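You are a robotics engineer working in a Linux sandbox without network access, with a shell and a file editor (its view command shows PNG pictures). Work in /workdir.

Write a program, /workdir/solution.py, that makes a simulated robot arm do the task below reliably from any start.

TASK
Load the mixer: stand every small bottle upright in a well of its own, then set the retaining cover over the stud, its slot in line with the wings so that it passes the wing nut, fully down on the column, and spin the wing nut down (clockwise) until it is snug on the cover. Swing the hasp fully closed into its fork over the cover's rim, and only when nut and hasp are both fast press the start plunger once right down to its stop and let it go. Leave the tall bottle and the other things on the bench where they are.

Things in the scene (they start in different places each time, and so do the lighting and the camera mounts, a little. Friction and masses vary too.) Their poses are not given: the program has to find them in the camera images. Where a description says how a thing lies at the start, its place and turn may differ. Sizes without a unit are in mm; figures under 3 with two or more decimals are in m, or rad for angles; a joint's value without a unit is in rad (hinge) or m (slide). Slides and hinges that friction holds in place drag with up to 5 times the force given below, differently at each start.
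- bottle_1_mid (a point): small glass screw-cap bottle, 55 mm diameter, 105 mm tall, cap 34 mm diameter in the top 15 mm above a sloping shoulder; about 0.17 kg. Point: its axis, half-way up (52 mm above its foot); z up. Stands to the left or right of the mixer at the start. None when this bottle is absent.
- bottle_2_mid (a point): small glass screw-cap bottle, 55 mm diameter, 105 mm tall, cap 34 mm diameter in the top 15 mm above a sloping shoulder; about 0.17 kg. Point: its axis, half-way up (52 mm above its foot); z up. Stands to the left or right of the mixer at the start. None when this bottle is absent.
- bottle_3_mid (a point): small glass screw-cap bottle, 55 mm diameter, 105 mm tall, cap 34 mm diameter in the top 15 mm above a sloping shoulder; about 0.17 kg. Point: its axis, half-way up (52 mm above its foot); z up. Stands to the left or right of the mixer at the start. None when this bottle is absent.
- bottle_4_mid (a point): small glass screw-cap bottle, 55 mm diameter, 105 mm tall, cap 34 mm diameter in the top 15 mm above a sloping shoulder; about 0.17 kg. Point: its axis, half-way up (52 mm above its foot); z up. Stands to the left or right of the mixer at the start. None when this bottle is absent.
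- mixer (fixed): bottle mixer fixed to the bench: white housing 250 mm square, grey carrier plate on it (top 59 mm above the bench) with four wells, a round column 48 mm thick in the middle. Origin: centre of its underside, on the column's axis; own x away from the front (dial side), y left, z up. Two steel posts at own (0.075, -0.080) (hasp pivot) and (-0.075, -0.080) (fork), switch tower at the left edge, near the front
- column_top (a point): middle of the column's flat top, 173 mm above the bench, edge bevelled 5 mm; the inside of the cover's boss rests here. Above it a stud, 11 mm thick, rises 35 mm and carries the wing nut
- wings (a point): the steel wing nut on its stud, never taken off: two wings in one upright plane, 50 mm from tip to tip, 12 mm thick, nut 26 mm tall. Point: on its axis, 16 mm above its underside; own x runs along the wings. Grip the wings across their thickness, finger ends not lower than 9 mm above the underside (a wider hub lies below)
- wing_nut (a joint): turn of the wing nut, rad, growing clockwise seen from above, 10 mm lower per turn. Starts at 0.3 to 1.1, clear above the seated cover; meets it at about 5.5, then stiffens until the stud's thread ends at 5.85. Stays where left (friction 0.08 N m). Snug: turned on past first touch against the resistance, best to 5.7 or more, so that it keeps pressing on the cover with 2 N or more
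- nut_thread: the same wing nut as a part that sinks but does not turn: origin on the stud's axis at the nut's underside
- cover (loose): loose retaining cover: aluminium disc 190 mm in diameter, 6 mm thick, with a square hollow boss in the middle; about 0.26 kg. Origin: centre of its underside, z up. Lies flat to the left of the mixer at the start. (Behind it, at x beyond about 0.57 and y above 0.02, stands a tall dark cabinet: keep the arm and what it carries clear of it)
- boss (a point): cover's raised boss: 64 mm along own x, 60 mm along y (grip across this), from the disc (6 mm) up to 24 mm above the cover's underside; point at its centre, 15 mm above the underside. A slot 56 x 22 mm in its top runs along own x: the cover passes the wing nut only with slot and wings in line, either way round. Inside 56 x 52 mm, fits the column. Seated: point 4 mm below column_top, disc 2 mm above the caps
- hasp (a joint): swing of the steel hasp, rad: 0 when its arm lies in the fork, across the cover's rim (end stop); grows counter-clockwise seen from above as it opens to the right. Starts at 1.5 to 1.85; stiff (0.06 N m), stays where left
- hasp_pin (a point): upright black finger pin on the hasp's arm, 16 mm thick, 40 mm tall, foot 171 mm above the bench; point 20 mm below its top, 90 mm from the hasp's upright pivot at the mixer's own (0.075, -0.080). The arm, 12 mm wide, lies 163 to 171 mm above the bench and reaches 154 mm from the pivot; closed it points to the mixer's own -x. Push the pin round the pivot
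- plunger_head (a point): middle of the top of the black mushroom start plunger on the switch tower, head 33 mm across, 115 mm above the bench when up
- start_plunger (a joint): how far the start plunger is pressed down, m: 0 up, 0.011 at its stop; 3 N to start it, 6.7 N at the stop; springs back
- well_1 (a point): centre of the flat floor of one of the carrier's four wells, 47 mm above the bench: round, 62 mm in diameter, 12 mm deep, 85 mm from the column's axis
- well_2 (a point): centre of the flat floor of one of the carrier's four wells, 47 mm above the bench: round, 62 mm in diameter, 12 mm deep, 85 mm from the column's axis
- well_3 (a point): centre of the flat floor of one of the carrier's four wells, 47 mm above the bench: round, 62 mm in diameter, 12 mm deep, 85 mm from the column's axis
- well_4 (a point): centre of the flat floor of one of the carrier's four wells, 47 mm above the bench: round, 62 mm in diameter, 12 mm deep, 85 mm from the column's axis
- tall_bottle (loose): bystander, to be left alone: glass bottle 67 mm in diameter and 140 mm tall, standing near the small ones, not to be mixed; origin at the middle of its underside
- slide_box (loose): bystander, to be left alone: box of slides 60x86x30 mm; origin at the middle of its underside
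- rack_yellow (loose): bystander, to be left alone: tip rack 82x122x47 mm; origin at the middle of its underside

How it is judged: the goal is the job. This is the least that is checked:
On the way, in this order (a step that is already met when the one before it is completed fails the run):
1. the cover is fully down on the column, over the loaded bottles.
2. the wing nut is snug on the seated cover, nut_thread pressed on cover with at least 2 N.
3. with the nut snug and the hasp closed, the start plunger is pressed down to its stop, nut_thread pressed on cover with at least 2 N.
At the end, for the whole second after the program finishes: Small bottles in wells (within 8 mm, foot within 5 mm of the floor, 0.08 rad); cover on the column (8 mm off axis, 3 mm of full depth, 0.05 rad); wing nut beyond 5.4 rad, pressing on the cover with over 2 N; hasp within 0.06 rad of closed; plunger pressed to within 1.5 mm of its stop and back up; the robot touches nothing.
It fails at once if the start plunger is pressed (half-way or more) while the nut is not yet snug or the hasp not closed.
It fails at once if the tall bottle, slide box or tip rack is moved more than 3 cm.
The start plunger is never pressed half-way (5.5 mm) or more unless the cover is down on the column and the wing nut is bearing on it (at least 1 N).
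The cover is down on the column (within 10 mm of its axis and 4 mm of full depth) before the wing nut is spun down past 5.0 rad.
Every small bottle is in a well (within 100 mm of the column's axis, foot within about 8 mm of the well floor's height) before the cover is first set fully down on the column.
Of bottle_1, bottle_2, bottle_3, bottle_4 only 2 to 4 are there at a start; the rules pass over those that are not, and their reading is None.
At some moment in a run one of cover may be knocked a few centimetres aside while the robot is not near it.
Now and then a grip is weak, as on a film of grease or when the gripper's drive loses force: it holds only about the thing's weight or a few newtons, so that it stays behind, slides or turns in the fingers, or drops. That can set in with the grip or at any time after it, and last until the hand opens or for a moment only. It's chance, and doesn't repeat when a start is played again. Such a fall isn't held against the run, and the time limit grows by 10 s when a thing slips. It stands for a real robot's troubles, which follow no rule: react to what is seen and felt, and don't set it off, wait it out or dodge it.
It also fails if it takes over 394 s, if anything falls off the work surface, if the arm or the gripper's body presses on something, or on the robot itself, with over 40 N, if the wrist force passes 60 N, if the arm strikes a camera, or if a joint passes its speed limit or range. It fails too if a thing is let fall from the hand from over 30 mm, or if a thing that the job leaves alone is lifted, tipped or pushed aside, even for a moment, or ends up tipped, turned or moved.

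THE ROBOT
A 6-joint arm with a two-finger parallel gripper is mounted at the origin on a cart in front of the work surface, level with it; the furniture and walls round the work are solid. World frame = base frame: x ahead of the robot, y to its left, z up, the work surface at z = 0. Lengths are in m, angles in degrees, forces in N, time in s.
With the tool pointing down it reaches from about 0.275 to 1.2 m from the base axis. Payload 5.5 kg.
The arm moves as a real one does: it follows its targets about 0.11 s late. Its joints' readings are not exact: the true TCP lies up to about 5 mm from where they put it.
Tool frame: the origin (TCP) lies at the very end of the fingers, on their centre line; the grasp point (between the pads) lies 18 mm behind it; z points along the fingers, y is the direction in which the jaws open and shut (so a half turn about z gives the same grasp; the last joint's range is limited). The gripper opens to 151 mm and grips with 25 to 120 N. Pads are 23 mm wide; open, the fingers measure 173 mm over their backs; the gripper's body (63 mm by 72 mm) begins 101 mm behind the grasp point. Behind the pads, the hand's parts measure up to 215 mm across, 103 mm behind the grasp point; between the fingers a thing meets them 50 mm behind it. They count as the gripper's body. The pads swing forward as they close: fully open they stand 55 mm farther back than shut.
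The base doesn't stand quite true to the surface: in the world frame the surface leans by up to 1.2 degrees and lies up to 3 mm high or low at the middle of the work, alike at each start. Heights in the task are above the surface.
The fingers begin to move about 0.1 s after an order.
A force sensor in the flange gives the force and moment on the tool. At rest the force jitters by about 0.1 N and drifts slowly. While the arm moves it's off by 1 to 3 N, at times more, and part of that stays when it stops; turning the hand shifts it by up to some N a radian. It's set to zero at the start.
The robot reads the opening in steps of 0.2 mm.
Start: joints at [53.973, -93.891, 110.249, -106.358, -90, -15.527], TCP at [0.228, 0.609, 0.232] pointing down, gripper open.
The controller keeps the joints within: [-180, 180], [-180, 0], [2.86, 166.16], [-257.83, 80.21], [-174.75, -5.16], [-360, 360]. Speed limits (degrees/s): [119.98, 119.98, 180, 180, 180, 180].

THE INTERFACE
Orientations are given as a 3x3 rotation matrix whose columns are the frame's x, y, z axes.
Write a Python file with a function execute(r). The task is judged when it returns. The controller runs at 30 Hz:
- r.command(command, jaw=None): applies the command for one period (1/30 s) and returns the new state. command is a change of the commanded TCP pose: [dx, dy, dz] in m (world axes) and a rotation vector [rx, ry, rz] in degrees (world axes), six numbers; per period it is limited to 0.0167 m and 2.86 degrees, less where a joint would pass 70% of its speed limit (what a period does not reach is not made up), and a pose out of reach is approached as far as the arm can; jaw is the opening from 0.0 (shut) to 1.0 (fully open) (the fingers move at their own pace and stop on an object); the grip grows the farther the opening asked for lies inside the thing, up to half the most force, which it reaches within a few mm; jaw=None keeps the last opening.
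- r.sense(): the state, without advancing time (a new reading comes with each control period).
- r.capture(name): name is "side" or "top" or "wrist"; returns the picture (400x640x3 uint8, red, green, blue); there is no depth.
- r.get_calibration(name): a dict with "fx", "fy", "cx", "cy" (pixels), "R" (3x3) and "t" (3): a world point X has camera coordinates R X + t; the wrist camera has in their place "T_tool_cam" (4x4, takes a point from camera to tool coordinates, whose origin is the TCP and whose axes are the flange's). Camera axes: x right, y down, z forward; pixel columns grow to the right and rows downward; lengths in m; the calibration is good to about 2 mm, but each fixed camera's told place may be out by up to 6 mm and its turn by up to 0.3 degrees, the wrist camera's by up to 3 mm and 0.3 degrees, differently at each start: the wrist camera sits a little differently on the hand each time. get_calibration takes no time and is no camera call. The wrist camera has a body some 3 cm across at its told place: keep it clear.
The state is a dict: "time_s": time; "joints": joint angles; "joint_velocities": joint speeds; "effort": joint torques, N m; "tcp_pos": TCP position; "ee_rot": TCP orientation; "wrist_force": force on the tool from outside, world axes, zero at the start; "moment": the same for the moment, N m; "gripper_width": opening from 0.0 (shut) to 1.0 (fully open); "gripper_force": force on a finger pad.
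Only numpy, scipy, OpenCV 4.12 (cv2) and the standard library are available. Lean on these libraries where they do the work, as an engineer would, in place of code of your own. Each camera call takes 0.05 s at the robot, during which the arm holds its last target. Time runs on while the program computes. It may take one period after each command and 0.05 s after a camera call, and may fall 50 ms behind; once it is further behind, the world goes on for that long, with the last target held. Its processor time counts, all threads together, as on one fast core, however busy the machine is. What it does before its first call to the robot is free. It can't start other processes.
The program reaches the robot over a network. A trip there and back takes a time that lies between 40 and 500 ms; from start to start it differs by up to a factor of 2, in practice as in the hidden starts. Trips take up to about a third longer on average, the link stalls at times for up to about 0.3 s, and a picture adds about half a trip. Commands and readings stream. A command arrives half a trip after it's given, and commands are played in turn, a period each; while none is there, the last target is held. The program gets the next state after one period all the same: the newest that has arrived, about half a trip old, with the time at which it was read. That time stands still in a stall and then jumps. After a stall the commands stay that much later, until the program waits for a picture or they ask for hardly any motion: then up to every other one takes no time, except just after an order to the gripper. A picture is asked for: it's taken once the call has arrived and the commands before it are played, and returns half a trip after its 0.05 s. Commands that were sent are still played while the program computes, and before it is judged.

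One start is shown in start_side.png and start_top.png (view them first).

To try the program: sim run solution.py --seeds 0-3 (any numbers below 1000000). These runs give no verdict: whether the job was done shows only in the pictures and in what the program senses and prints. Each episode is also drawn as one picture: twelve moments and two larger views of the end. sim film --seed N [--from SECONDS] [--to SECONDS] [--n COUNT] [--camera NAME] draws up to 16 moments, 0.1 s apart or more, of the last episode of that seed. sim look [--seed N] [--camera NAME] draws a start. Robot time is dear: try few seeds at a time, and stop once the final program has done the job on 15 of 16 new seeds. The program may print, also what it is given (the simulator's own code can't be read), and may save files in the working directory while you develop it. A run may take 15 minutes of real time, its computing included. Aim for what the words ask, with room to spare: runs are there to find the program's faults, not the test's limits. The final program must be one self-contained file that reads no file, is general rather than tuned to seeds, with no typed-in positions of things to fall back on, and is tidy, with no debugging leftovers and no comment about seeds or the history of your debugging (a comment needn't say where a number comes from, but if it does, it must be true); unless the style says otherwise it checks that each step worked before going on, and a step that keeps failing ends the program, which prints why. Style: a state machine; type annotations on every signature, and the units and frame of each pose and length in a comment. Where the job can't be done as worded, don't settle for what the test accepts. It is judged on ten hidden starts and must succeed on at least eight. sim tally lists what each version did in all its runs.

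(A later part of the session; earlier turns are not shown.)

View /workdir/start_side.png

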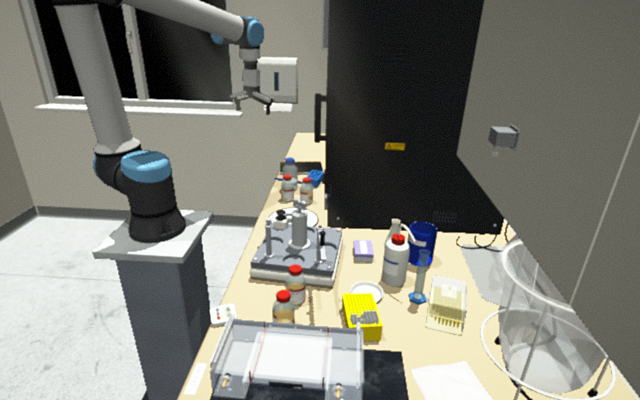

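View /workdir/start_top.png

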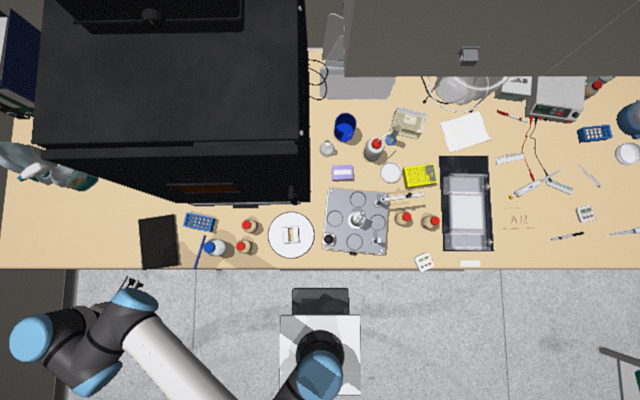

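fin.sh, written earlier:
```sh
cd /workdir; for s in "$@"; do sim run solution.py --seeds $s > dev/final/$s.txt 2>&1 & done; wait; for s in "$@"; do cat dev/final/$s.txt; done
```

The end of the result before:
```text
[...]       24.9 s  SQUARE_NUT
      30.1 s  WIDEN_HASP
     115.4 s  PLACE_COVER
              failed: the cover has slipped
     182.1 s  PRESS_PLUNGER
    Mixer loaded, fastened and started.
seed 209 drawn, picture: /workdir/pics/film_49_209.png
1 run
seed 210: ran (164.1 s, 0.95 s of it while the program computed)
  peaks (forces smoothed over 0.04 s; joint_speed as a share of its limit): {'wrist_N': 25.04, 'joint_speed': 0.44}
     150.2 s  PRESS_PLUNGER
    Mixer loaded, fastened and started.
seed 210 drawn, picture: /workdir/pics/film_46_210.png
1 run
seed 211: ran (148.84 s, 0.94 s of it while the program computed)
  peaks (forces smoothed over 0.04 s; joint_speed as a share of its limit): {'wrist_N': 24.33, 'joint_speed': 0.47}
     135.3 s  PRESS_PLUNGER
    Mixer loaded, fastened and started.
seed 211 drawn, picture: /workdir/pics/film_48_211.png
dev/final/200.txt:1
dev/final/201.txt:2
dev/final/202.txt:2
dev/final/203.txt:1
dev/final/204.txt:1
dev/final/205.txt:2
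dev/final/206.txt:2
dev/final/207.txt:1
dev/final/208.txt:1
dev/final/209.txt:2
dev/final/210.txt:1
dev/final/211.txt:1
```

```bash
cd /workdir && bash dev/fin.sh 212 213 214 215 | grep -B1 -E "^seed|peaks|failed|Giving|Mixer|STAND|WIDEN" | grep -v "^--"; grep -c PICK_COVER dev/final/21[2-5].txt; sim look --seed 200 --camera top; md5sum solution.py
```

```text
seed 212: ran (170.92 s, 0.89 s of it while the program computed)
  peaks (forces smoothed over 0.04 s; joint_speed as a share of its limit): {'wrist_N': 24.8, 'joint_speed': 0.47}
     157.7 s  PRESS_PLUNGER
    Mixer loaded, fastened and started.
seed 212 drawn, picture: /workdir/pics/film_51_212.png
1 run
seed 213: ran (167.9 s, 1.14 s of it while the program computed)
  peaks (forces smoothed over 0.04 s; joint_speed as a share of its limit): {'wrist_N': 23.79, 'joint_speed': 0.44}
     154.5 s  PRESS_PLUNGER
    Mixer loaded, fastened and started.
seed 213 drawn, picture: /workdir/pics/film_53_213.png
1 run
seed 214: ran (155.23 s, 1.09 s of it while the program computed)
  peaks (forces smoothed over 0.04 s; joint_speed as a share of its limit): {'wrist_N': 24.96, 'joint_speed': 0.46}
     141.7 s  PRESS_PLUNGER
    Mixer loaded, fastened and started.
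seed 214 drawn, picture: /workdir/pics/film_52_214.png
1 run
seed 215: ran (163.66 s, 1.07 s of it while the program computed)
  peaks (forces smoothed over 0.04 s; joint_speed as a share of its limit): {'wrist_N': 23.63, 'joint_speed': 0.44}
     150.1 s  PRESS_PLUNGER
    Mixer loaded, fastened and started.
seed 215 drawn, picture: /workdir/pics/film_50_215.png
dev/final/212.txt:1
dev/final/213.txt:1
dev/final/214.txt:1
dev/final/215.txt:2
picture: /workdir/pics/look_70.png
982f4b51523f3a337f186cb18a64d870  solution.py
```

```bash
cd /workdir && cp pics/look_70.png dev/final/start200.png; for s in $(seq 201 215); do p=$(sim look --seed $s --camera top | awk '{print $2}'); cp $p dev/final/start$s.png; done
python3 - <<'EOF'
import cv2,glob,numpy as np
rows=[]
for s in range(200,216):
    f=cv2.imread(glob.glob(f'pics/film_*_{s}.png')[0]); st=cv2.imread(f'dev/final/start{s}.png')
    if s==200: print(f.shape,st.shape)
    end=f[675:,600:]; w=f[675:,:600]
    st=cv2.resize(st,(600,450),interpolation=cv2.INTER_AREA)
    d=np.clip(cv2.absdiff(cv2.GaussianBlur(st,(0,0),1),cv2.GaussianBlur(end,(0,0),1)).astype(int)*4,0,255).astype(np.uint8)
    c=lambda im:cv2.resize(im[130:320,110:480],None,fx=1.2,fy=1.2)
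    row=np.hstack([c(st),c(end),c(d),w[0:228,130:500]]); cv2.putText(row,str(s),(4,20),0,0.7,(0,255,255),2); rows.append(row)
for i in range(4): cv2.imwrite(f'/tmp/m{i}.png',np.vstack(rows[4*i:4*i+4]))
EOF
```

View /tmp/m0.png

```text
(1125, 1200, 3) (400, 640, 3)
```

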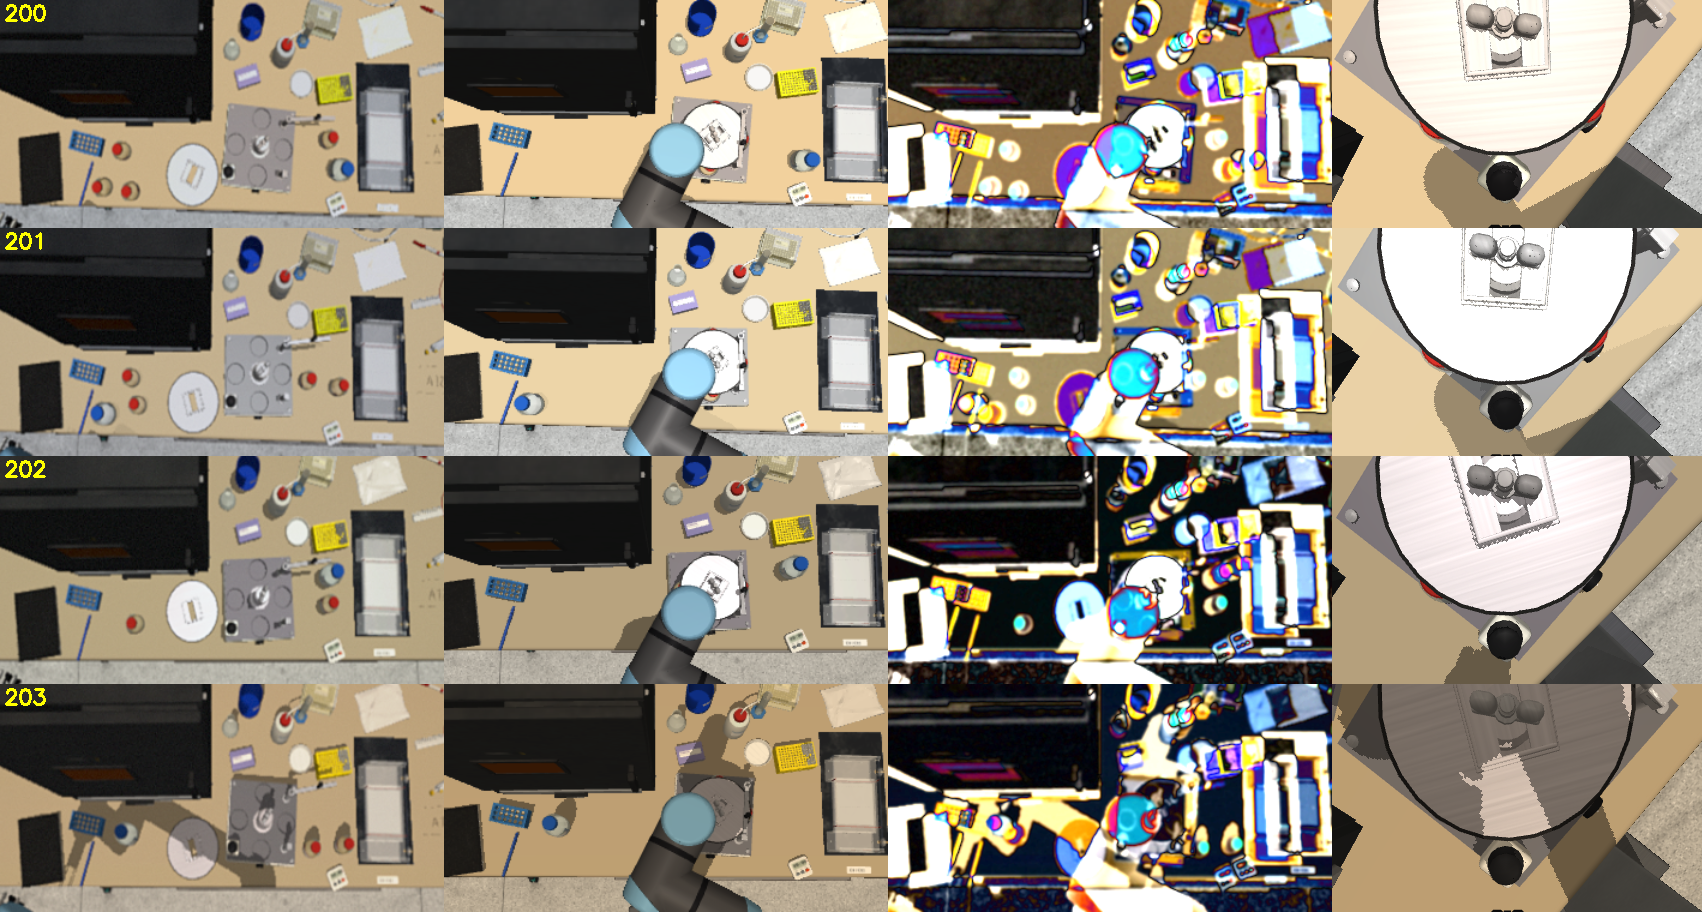

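```bash
cd /workdir && for s in $(seq 200 215); do p=$(sim film --seed $s --camera top --n 2 | grep -o '/workdir/pics/[^ ]*png'); cp $p dev/final/se$s.png; done; python3 -c "
import cv2;print(cv2.imread('dev/final/se200.png').shape)"
```

View /workdir/dev/final/se200.png

```text
(450, 1200, 3)
```

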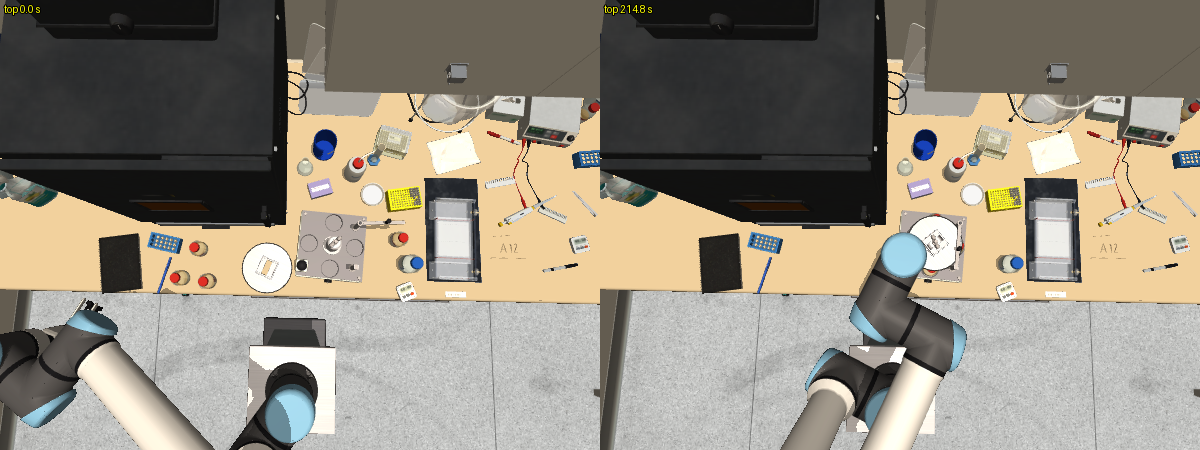

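```bash
cd /workdir && python3 - <<'EOF'
import cv2,glob,numpy as np
rows=[]
for s in range(200,216):
    f=cv2.imread([p for p in glob.glob(f'pics/film_*_{s}.png') if cv2.imread(p).shape[0]==1125][0]); se=cv2.imread(f'dev/final/se{s}.png')
    st,end=se[:,:600],se[:,600:]; w=f[675:,:600]
    d=np.clip(cv2.absdiff(st,end).astype(int)*4,0,255).astype(np.uint8)
    c=lambda im:cv2.resize(im[130:320,110:480],None,fx=1.2,fy=1.2)
    row=np.hstack([c(st),c(end),c(d),w[0:228,130:500]]); cv2.putText(row,str(s),(4,20),0,0.7,(0,255,255),2); rows.append(row)
for i in range(4): cv2.imwrite(f'/tmp/m{i}.png',np.vstack(rows[4*i:4*i+4]))
EOF
```

View /tmp/m0.png

View /tmp/m1.png

View /tmp/m2.png

View /tmp/m3.png

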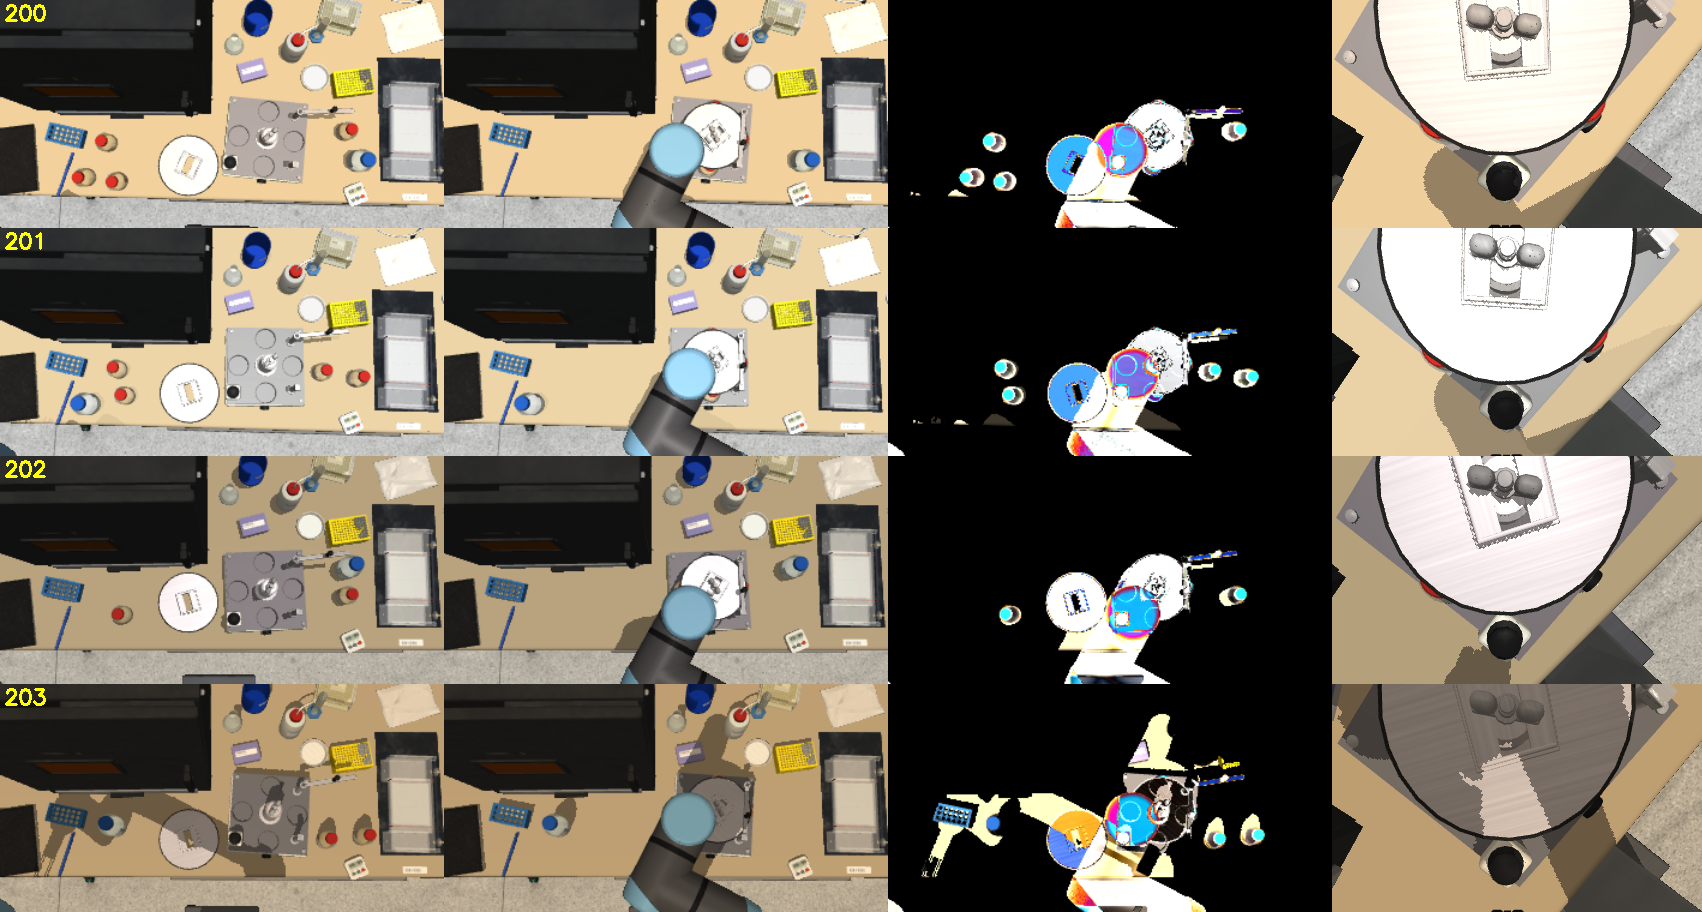

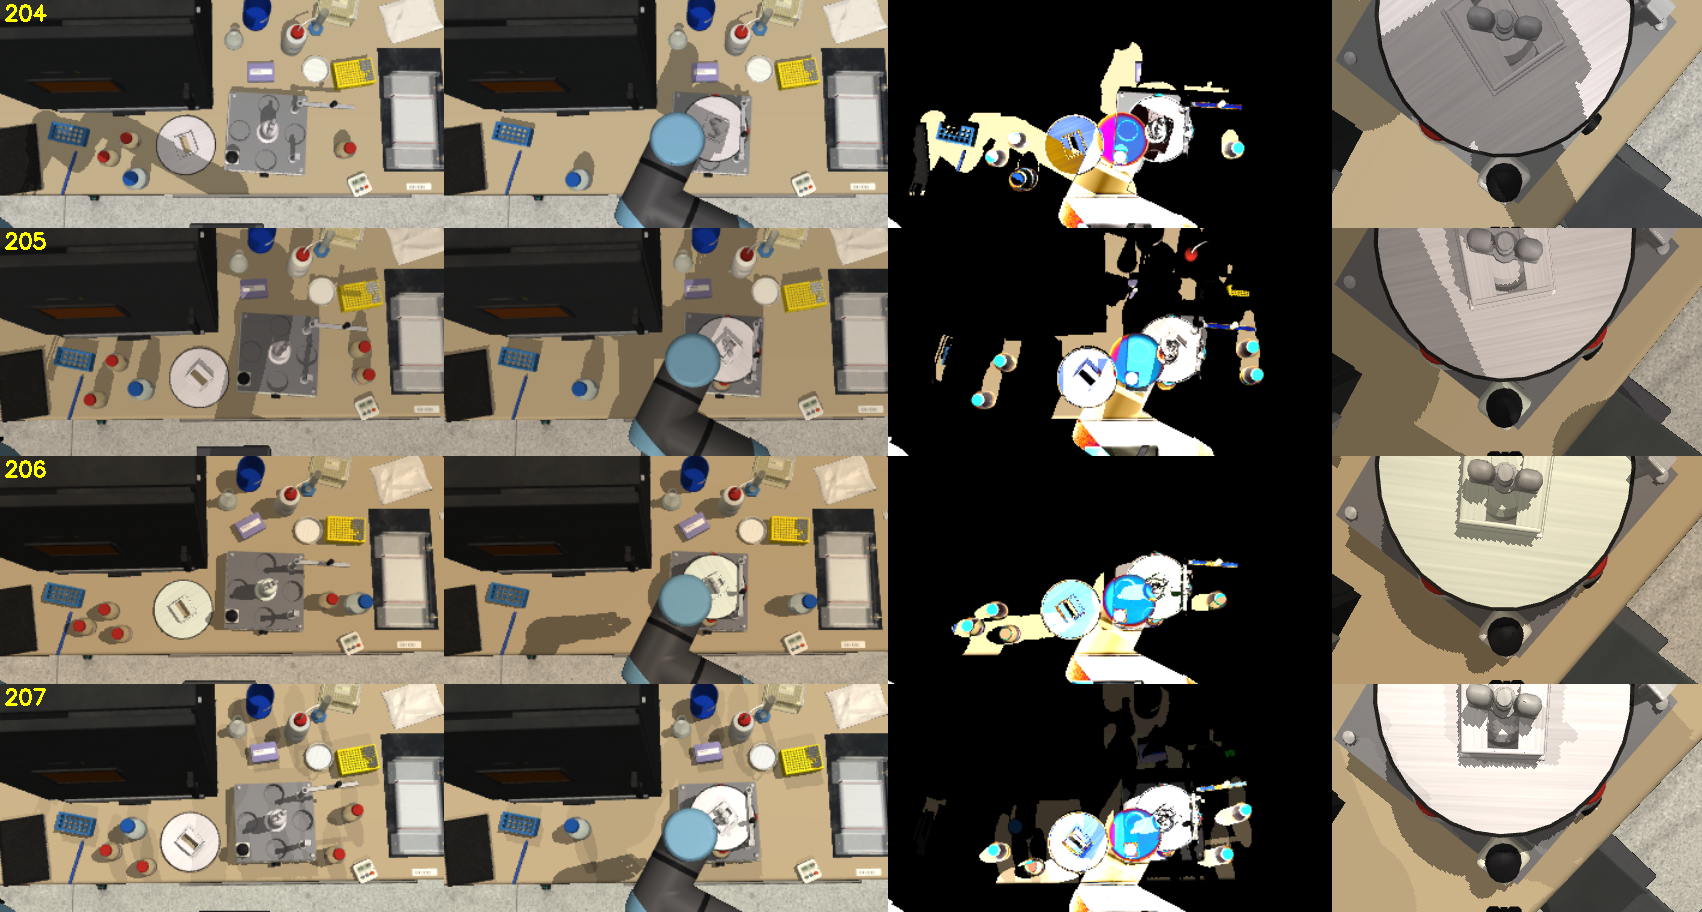

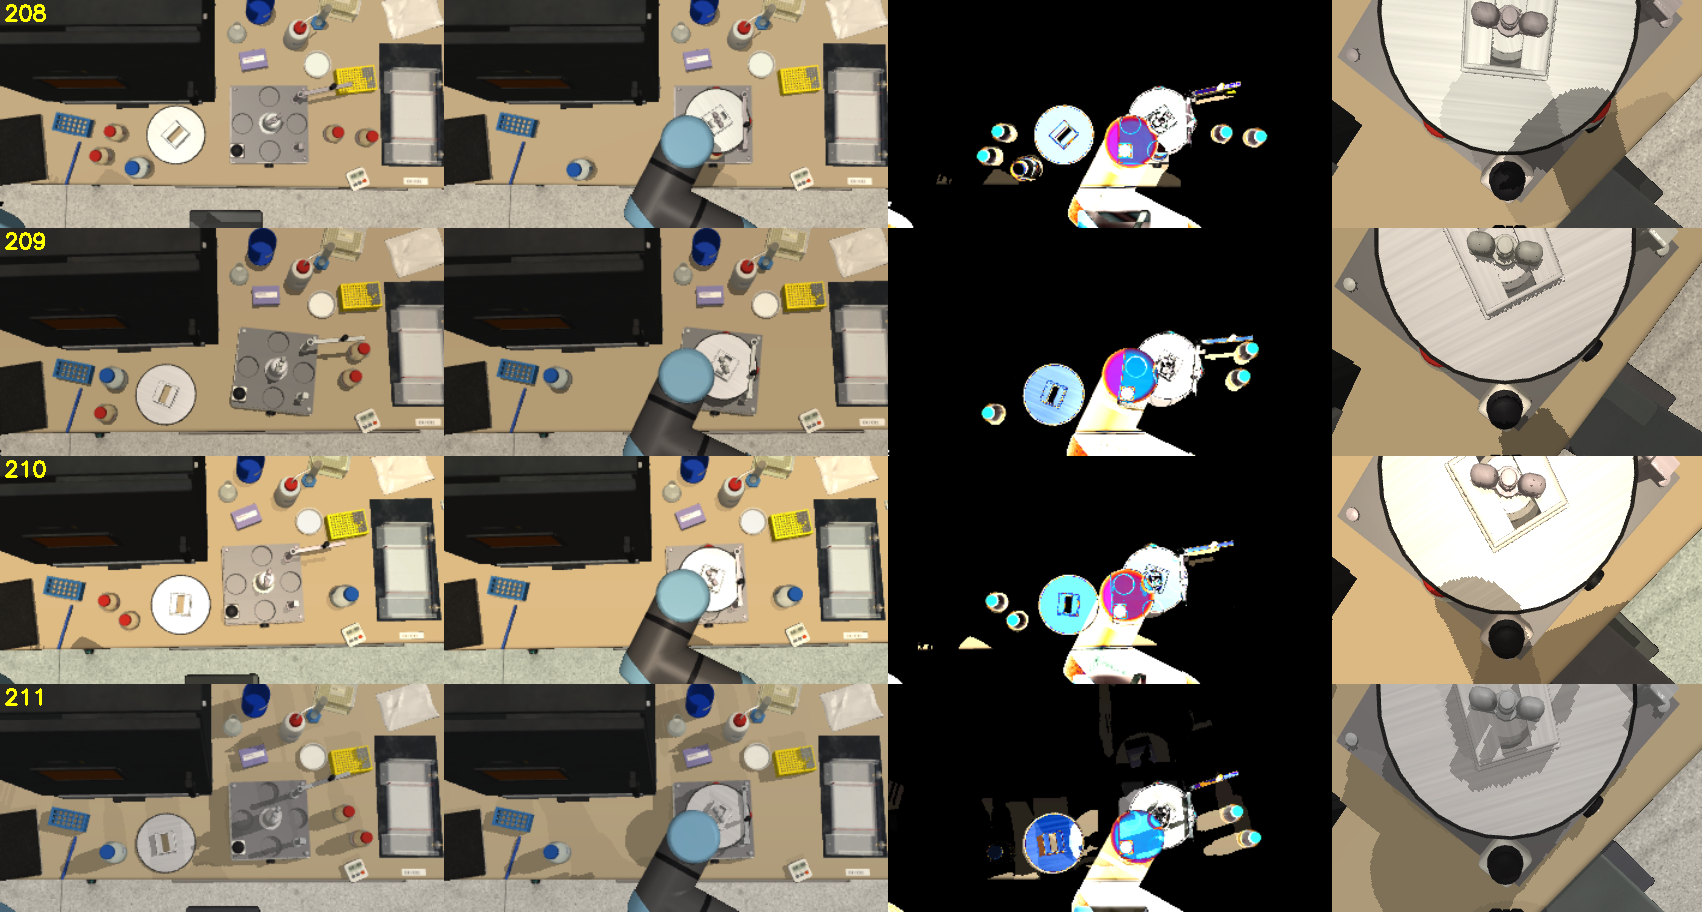

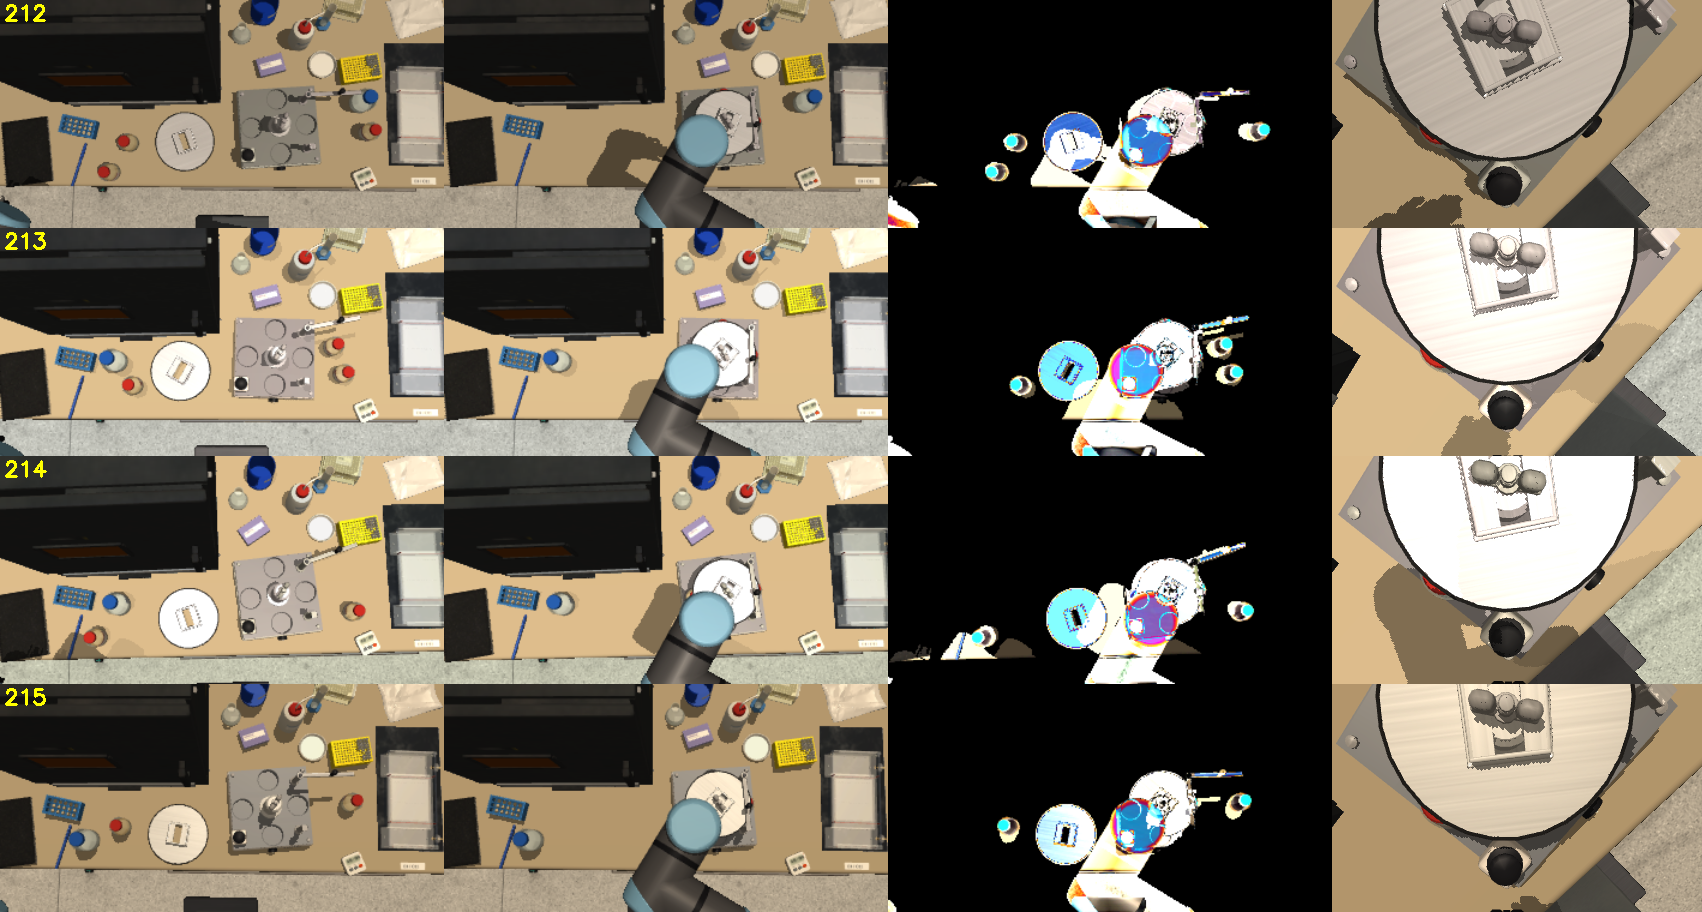

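```bash
cd /workdir && cat dev/final/204.txt dev/final/208.txt; sim film --seed 204 --camera top --n 16;  sim film --seed 208 --camera top --n 16
```

```text
seed 204: ran (186.37 s, 1.06 s of it while the program computed)
  peaks (forces smoothed over 0.04 s; joint_speed as a share of its limit): {'wrist_N': 24.69, 'joint_speed': 0.45}
  printed:
       0.0 s  SURVEY
      18.3 s  GAUGE_HEIGHT
      24.8 s  SQUARE_NUT
      30.2 s  PICK_BOTTLE
      38.6 s  PLACE_BOTTLE
      52.9 s  PICK_BOTTLE
      61.3 s  PLACE_BOTTLE
      77.0 s  PICK_BOTTLE
      85.3 s  PLACE_BOTTLE
     100.5 s  COUNT_BOTTLES
     106.0 s  SEEK_COVER
     107.4 s  PICK_COVER
     118.7 s  PLACE_COVER
     140.6 s  TIGHTEN_NUT
     158.7 s  CLOSE_HASP
     172.2 s  PRESS_PLUNGER
    Mixer loaded, fastened and started.
seed 204 drawn, picture: /workdir/pics/film_44_204.png
1 run
seed 208: ran (196.37 s, 0.97 s of it while the program computed)
  peaks (forces smoothed over 0.04 s; joint_speed as a share of its limit): {'wrist_N': 24.66, 'joint_speed': 0.47}
  printed:
       0.0 s  SURVEY
      17.4 s  GAUGE_HEIGHT
      24.6 s  SQUARE_NUT
      30.4 s  PICK_BOTTLE
      38.0 s  PLACE_BOTTLE
      51.6 s  PICK_BOTTLE
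      58.2 s  PLACE_BOTTLE
      70.7 s  PICK_BOTTLE
      78.6 s  PLACE_BOTTLE
      93.4 s  PICK_BOTTLE
     102.6 s  PLACE_BOTTLE
     116.4 s  COUNT_BOTTLES
     121.8 s  SEEK_COVER
     123.0 s  PICK_COVER
     133.8 s  PLACE_COVER
     153.4 s  TIGHTEN_NUT
     169.5 s  CLOSE_HASP
     182.9 s  PRESS_PLUNGER
    Mixer loaded, fastened and started.
seed 208 drawn, picture: /workdir/pics/film_47_208.png
1 run
picture: /workdir/pics/part_23_204.png
picture: /workdir/pics/part_24_208.png
```

View /workdir/pics/part_23_204.png

View /workdir/pics/part_24_208.png

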